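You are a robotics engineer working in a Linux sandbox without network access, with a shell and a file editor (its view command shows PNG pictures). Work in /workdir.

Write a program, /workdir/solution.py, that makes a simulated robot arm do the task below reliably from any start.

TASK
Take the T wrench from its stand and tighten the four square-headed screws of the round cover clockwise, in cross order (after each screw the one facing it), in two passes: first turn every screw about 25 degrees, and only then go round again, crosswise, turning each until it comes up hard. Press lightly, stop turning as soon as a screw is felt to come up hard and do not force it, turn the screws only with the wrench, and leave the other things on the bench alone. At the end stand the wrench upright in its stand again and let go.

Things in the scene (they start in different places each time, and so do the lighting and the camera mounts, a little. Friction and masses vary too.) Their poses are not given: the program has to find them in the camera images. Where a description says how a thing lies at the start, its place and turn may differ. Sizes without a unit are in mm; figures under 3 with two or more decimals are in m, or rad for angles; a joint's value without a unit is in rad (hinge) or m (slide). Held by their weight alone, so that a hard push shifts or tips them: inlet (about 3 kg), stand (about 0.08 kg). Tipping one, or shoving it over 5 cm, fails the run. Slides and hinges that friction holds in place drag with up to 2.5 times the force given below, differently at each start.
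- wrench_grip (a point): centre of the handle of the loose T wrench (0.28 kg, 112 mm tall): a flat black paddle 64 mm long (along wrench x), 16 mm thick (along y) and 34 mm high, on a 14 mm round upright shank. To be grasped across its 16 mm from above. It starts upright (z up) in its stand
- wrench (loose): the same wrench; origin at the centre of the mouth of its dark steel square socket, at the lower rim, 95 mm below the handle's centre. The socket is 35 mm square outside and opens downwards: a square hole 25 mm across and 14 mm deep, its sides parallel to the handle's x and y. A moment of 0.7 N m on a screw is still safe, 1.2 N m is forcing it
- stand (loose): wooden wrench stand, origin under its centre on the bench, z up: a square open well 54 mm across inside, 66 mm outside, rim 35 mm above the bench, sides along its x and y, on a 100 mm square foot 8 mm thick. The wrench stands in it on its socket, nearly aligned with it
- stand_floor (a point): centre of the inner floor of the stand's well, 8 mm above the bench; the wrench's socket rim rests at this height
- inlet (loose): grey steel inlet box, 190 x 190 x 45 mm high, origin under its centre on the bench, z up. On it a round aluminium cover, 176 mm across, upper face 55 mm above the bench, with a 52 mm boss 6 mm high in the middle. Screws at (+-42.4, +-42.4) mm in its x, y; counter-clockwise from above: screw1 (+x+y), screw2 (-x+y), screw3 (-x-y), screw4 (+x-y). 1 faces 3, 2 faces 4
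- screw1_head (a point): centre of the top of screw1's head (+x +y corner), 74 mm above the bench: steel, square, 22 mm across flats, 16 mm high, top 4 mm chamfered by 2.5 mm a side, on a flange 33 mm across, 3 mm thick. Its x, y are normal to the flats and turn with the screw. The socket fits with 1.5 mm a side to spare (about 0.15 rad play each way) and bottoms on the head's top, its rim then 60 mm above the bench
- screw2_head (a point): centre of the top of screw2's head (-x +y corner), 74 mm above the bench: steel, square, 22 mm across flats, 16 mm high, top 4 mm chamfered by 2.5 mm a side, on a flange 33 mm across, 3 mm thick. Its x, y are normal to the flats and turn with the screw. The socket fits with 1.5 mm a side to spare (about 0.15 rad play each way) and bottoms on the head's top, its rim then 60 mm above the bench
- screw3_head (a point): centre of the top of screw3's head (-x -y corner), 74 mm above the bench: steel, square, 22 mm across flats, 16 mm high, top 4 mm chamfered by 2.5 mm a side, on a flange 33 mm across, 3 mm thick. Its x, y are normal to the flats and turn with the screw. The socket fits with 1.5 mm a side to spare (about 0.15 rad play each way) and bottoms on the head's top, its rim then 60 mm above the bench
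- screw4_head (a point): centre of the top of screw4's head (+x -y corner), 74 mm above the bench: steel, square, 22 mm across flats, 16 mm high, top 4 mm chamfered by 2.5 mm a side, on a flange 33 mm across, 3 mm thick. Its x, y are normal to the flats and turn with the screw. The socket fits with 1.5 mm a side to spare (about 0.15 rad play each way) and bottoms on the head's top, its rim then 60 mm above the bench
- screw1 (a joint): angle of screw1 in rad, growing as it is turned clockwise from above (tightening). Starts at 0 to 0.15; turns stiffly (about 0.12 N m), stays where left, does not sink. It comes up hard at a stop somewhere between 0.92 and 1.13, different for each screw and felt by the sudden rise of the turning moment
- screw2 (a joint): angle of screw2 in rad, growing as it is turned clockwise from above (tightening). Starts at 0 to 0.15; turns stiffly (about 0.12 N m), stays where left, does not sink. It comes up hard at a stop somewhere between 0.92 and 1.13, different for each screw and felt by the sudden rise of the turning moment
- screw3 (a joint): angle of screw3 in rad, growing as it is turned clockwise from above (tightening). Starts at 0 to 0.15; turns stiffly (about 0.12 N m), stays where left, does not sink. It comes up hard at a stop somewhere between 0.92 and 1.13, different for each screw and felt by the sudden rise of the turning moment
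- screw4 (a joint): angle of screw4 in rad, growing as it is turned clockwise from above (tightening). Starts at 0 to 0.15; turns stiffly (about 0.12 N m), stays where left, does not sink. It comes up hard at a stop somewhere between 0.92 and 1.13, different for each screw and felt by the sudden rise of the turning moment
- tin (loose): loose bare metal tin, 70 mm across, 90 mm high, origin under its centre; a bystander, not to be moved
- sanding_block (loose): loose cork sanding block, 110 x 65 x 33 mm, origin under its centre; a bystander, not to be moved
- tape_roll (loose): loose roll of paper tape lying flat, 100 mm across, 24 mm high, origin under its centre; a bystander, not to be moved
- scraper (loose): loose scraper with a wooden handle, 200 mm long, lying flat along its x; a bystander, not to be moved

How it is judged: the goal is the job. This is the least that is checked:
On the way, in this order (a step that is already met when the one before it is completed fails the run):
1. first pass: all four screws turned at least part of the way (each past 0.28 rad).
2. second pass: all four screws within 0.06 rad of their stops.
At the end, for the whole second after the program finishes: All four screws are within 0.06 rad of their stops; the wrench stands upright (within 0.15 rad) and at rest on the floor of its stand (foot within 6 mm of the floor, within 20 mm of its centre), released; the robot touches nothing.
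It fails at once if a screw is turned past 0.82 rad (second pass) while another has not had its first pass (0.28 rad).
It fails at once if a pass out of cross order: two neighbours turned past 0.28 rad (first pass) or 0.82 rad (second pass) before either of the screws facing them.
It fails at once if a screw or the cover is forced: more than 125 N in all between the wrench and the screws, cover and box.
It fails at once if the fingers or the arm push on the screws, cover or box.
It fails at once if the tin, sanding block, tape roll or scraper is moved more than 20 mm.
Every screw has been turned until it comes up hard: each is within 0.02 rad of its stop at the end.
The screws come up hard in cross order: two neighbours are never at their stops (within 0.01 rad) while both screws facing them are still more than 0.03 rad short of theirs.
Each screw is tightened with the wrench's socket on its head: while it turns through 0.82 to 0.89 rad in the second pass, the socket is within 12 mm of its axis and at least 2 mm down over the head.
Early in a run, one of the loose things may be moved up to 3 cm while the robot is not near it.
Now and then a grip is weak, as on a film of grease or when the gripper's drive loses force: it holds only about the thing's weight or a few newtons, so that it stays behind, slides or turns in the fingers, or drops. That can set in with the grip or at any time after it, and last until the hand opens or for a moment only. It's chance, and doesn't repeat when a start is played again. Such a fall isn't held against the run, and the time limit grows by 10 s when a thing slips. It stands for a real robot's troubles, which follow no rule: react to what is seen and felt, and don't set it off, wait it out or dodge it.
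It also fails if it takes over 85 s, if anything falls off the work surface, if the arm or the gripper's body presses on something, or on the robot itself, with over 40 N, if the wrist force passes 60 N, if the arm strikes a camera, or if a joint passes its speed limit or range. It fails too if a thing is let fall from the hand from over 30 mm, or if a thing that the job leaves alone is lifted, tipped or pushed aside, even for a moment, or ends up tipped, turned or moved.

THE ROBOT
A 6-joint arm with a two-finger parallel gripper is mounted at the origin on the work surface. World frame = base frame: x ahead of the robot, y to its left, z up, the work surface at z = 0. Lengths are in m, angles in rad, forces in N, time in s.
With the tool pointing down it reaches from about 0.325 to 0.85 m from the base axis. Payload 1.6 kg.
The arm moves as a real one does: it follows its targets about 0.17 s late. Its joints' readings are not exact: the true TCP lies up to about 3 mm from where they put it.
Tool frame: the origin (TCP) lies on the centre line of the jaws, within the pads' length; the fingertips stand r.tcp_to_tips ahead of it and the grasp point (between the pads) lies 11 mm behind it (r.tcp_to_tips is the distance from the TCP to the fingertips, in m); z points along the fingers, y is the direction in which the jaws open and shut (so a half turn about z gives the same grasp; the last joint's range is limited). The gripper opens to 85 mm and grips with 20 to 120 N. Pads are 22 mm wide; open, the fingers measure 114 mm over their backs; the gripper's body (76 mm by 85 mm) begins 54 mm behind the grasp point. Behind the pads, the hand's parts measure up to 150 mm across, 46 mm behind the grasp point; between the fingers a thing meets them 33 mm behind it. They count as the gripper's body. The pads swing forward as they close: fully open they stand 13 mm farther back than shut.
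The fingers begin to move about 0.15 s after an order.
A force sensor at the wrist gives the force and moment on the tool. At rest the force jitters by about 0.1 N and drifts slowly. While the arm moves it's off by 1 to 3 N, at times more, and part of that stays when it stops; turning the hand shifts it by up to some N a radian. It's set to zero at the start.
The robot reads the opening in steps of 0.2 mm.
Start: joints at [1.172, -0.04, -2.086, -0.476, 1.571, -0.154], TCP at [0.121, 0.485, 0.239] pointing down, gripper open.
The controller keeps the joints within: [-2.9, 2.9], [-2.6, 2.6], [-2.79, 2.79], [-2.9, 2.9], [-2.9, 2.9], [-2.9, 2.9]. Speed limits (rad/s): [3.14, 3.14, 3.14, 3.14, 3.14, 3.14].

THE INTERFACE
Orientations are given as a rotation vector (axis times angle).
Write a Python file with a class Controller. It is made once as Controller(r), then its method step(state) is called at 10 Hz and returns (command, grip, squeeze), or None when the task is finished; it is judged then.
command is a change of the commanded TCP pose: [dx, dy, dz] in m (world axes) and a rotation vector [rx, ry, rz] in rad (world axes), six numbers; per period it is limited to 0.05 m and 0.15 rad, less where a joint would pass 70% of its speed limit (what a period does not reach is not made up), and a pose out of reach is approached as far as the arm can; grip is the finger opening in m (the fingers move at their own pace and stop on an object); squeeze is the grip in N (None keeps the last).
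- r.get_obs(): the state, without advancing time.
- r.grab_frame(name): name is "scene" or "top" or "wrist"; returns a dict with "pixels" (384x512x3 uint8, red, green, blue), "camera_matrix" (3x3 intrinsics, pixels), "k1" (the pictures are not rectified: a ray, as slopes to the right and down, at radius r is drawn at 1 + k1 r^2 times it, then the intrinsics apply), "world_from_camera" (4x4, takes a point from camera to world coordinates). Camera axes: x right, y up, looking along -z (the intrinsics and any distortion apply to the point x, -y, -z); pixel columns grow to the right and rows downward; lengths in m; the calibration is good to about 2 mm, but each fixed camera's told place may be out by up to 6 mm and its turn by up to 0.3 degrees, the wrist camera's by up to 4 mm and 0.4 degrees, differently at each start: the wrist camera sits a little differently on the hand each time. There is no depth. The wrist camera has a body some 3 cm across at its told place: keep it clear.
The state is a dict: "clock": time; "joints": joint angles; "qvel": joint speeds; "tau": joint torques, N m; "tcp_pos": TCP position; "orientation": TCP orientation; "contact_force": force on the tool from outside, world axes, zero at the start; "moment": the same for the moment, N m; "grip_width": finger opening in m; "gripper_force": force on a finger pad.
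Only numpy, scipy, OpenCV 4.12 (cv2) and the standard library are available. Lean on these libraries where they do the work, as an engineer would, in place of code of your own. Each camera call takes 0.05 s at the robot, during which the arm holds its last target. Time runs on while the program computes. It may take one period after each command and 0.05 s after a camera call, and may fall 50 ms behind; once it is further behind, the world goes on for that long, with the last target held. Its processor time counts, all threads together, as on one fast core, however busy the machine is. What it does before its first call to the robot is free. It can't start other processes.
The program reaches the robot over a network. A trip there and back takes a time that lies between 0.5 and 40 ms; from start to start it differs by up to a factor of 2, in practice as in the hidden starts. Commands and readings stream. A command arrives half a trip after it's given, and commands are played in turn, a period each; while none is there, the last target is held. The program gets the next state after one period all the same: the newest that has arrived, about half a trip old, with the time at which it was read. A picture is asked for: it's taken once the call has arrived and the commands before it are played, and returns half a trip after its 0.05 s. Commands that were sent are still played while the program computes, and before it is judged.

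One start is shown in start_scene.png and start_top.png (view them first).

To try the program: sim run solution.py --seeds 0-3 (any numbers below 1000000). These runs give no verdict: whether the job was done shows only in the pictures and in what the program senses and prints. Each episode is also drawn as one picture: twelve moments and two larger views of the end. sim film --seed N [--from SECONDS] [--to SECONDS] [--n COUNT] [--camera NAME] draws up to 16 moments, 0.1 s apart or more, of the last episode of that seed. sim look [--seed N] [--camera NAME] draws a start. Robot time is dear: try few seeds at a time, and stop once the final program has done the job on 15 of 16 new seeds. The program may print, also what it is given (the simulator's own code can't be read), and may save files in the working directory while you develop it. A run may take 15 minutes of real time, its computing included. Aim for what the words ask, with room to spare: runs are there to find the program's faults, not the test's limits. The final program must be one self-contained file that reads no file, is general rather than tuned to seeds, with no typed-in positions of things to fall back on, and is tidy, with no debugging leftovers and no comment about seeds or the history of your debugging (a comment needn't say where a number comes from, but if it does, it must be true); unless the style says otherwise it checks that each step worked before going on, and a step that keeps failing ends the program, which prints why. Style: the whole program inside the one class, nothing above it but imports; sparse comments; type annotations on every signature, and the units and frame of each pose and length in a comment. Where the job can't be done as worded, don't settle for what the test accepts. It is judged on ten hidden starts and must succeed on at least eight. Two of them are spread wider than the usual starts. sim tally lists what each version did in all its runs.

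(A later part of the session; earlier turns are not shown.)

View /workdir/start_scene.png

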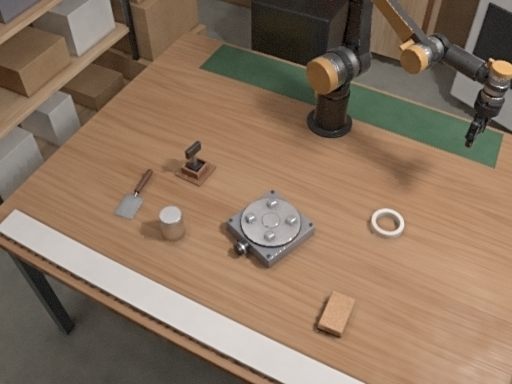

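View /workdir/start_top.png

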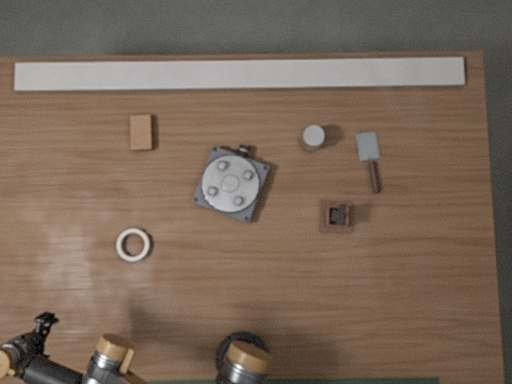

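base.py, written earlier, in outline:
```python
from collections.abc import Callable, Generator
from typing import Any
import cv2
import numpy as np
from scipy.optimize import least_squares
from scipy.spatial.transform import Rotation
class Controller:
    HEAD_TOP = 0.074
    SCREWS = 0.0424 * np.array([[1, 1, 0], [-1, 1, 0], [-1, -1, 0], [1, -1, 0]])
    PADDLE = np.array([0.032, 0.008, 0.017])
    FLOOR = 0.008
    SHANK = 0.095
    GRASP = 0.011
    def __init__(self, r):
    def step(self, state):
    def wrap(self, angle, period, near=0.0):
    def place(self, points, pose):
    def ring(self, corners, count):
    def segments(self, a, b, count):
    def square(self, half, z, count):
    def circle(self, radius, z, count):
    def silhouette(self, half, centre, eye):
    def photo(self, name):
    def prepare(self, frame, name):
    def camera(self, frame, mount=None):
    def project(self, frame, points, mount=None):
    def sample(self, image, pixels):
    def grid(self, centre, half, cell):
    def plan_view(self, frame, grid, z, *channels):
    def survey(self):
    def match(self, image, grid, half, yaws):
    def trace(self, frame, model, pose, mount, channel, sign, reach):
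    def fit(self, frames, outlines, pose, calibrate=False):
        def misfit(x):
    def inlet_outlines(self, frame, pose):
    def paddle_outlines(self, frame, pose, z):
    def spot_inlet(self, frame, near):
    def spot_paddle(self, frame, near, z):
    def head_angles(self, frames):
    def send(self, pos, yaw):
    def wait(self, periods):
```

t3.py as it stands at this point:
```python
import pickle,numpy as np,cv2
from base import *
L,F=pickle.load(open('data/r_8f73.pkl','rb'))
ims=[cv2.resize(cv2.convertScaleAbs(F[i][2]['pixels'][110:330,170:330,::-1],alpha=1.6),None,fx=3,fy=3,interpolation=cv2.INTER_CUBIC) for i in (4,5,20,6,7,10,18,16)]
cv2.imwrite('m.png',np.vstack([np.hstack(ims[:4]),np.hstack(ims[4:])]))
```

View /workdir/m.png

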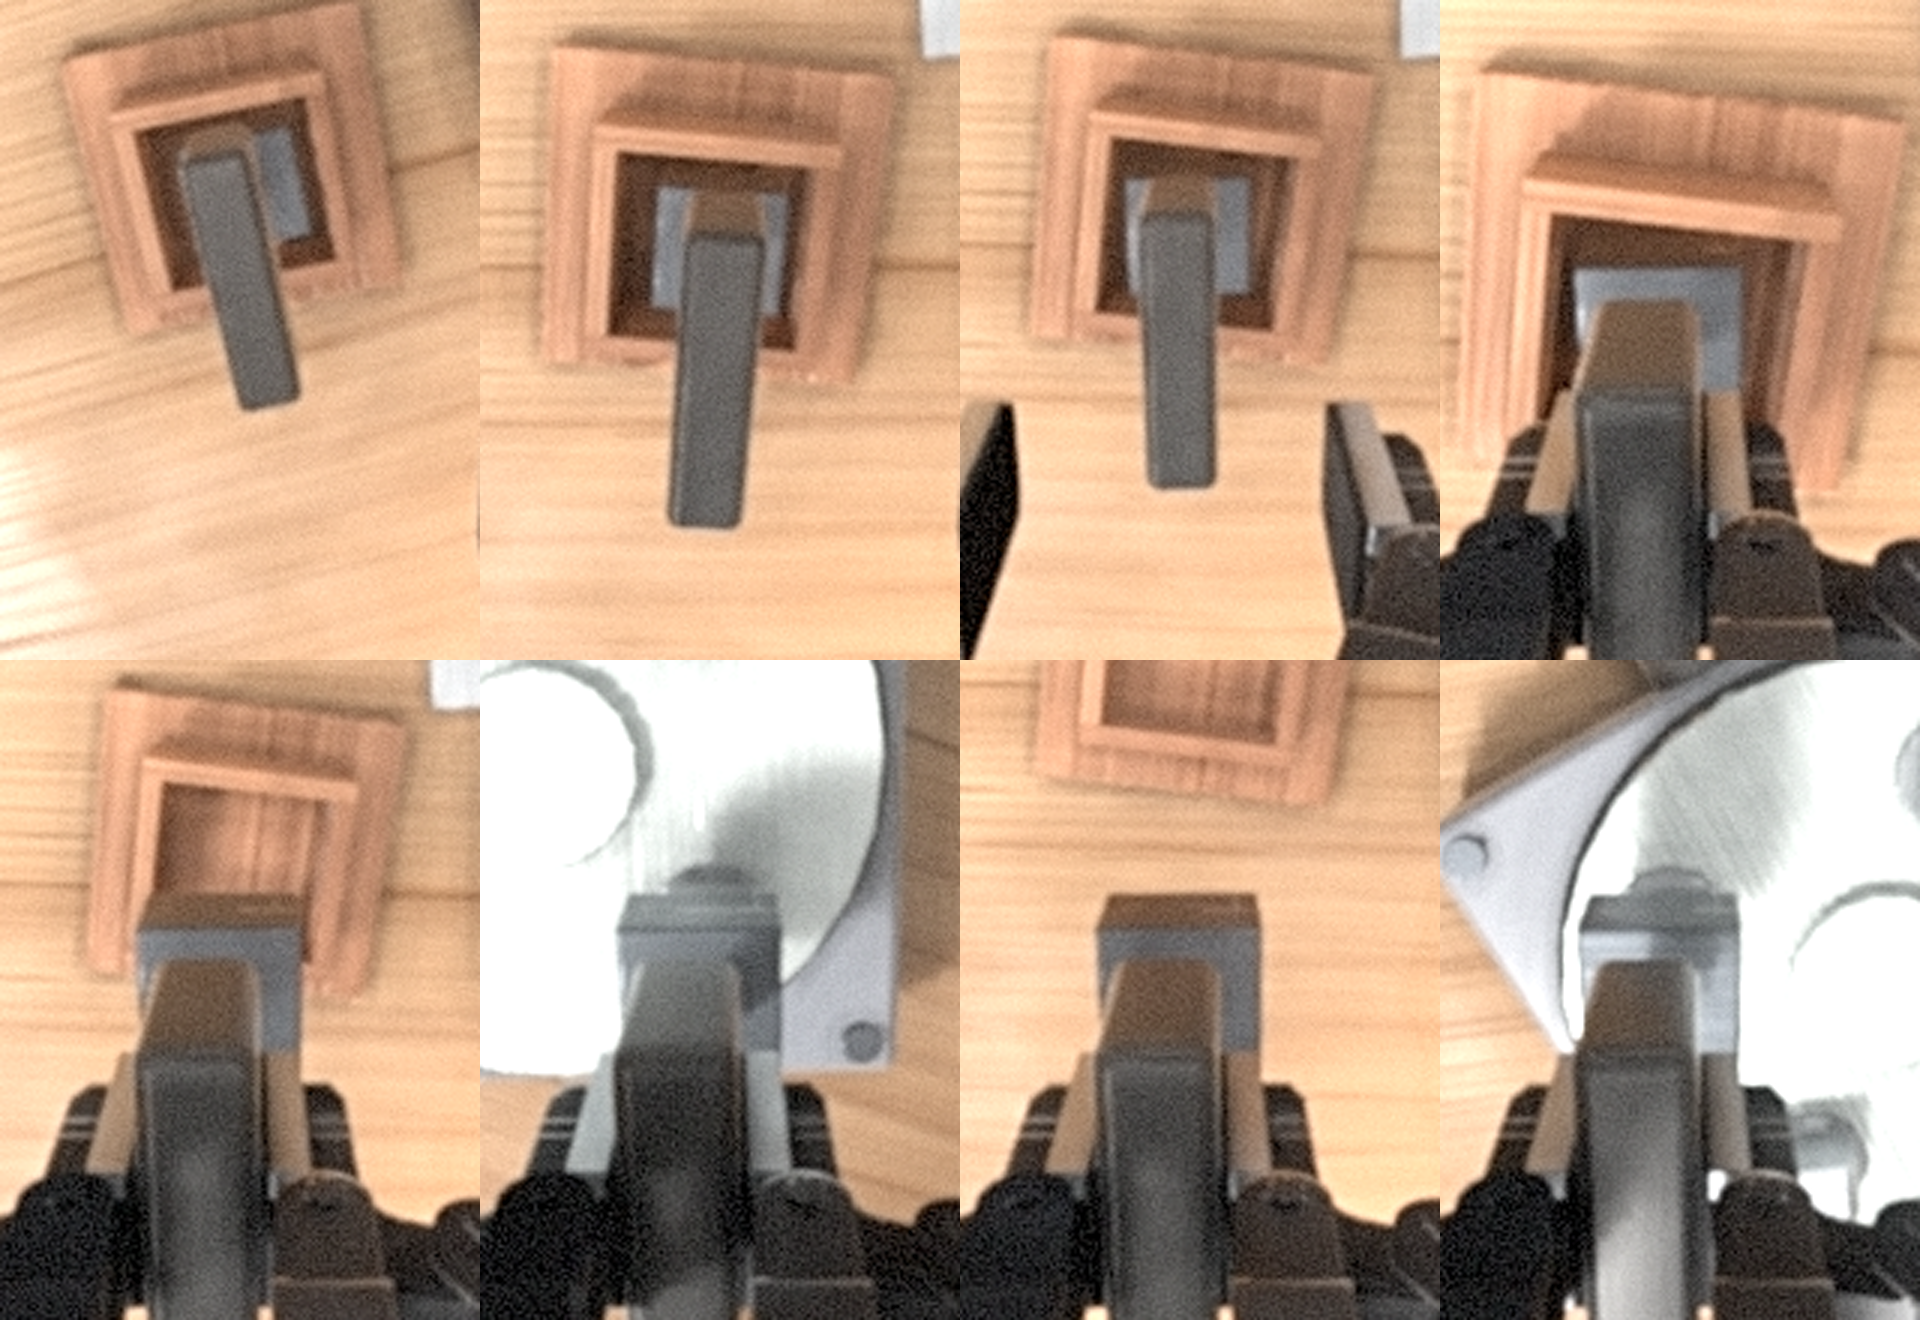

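```bash
cd /workdir; cat > t3.py <<'E'
import pickle,numpy as np,cv2
from base import *
np.set_printoptions(precision=1,suppress=True,linewidth=150)
c=Controller.__new__(Controller)
L,F=pickle.load(open('data/r_8f73.pkl','rb'))
ims=[]
for i in range(6,20):
    t,n,f,st,c.mount=F[i]; f=c.prepare(f,n)
    ims.append(cv2.resize(cv2.convertScaleAbs(f['pixels'][170:350,208:272,::-1],alpha=1.5),None,fx=4,fy=4,interpolation=cv2.INTER_CUBIC))
    R=Rotation.from_rotvec(st['orientation'])
    if i==18:
        P=np.array([[.0175,0,.084],[.0175,0,.084-.02],[.0175,0,.084-.03],[.032,0,.006],[.032,0,-.028],[-.032,0,-.028],[.0175,.0175,.084],[.0175,-.0175,.084],[.032,.008,-.028],[.032,-.008,-.028]])
        print(c.project(f,R.apply(P)+st['tcp_pos']))
    p=cv2.GaussianBlur(f['pixels'].astype(np.float32),(0,0),.7)[:,232:250].mean(1); g=np.linalg.norm(np.gradient(np.log(p+10),axis=0),axis=1)
    print(i,[(v,round(float(g[v]),2)) for v in range(175,350) if g[v]>.05 and g[v]>=g[v-1] and g[v]>g[v+1]])
cv2.imwrite('m.png',np.vstack([np.hstack(ims[:7]),np.hstack(ims[7:])]))
E
python3 t3.py
```

View /workdir/m.png

```text
6 [(185, 0.59), (188, 0.1), (199, 0.33), (210, 0.18), (239, 0.07), (241, 0.07), (244, 0.11), (249, 0.09)]
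7 [(187, 0.2), (200, 0.15), (209, 0.14), (239, 0.06), (241, 0.08), (244, 0.12), (248, 0.07), (251, 0.07)]
8 [(178, 0.16), (184, 0.08), (188, 0.06), (197, 0.07), (200, 0.18), (210, 0.24), (236, 0.06), (241, 0.1), (244, 0.07), (250, 0.05), (282, 0.06), (288, 0.05), (301, 0.08), (305, 0.08), (308, 0.1), (311, 0.11), (317, 0.05)]
9 [(186, 0.12), (191, 0.09), (200, 0.21), (209, 0.24), (237, 0.05), (242, 0.1), (245, 0.05), (251, 0.06), (268, 0.05), (272, 0.08), (279, 0.06), (302, 0.07), (311, 0.11)]
10 [(179, 0.16), (184, 0.07), (191, 0.06), (198, 0.1), (201, 0.08), (237, 0.1), (241, 0.11), (249, 0.1), (278, 0.06), (281, 0.07), (312, 0.09), (318, 0.11)]
11 [(177, 0.09), (185, 0.08), (191, 0.12), (194, 0.05), (197, 0.05), (200, 0.14), (238, 0.11), (242, 0.11), (249, 0.07), (251, 0.07), (269, 0.06), (278, 0.06), (312, 0.09), (316, 0.08), (319, 0.08)]
12 [(181, 0.19), (186, 0.1), (198, 0.11), (201, 0.11), (210, 0.07), (237, 0.1), (242, 0.11), (247, 0.05), (251, 0.07), (261, 0.07), (265, 0.06), (280, 0.09), (305, 0.08), (312, 0.13), (318, 0.1)]
13 [(176, 0.09), (187, 0.1), (191, 0.08), (200, 0.16), (237, 0.12), (242, 0.1), (245, 0.07), (249, 0.08), (259, 0.05), (265, 0.06), (280, 0.07), (298, 0.06), (311, 0.13), (318, 0.1)]
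14 [(182, 0.15), (186, 0.08), (197, 0.07), (200, 0.15), (210, 0.25), (241, 0.1), (244, 0.08), (249, 0.07), (252, 0.05), (266, 0.06), (298, 0.09), (303, 0.09), (307, 0.08), (310, 0.09)]
15 [(187, 0.17), (192, 0.08), (200, 0.2), (210, 0.25), (237, 0.06), (241, 0.07), (245, 0.07), (250, 0.06), (255, 0.06), (262, 0.07), (267, 0.06), (284, 0.05), (302, 0.08), (308, 0.1)]
16 [(179, 0.09), (185, 0.08), (197, 0.06), (200, 0.18), (210, 0.31), (237, 0.05), (239, 0.08), (242, 0.08), (246, 0.11)]
17 [(179, 0.09), (198, 0.07), (201, 0.13), (210, 0.09), (237, 0.07), (242, 0.08), (245, 0.05), (289, 0.07), (294, 0.09)]
[[243.6 181.7]
 [242.6 190.4]
 [242.1 195.3]
 [237.9 199. ]
 [233.4 230.1]
 [236.8 362.4]
 [268.2 181.7]
 [219.  181.7]
 [255.4 230.1]
 [211.5 230. ]]
18 [(188, 0.4), (200, 0.11), (209, 0.1), (239, 0.06), (241, 0.08), (244, 0.12), (248, 0.07), (251, 0.06)]
19 [(187, 0.19), (200, 0.14), (210, 0.11), (239, 0.06), (241, 0.09), (244, 0.13), (250, 0.08)]
```

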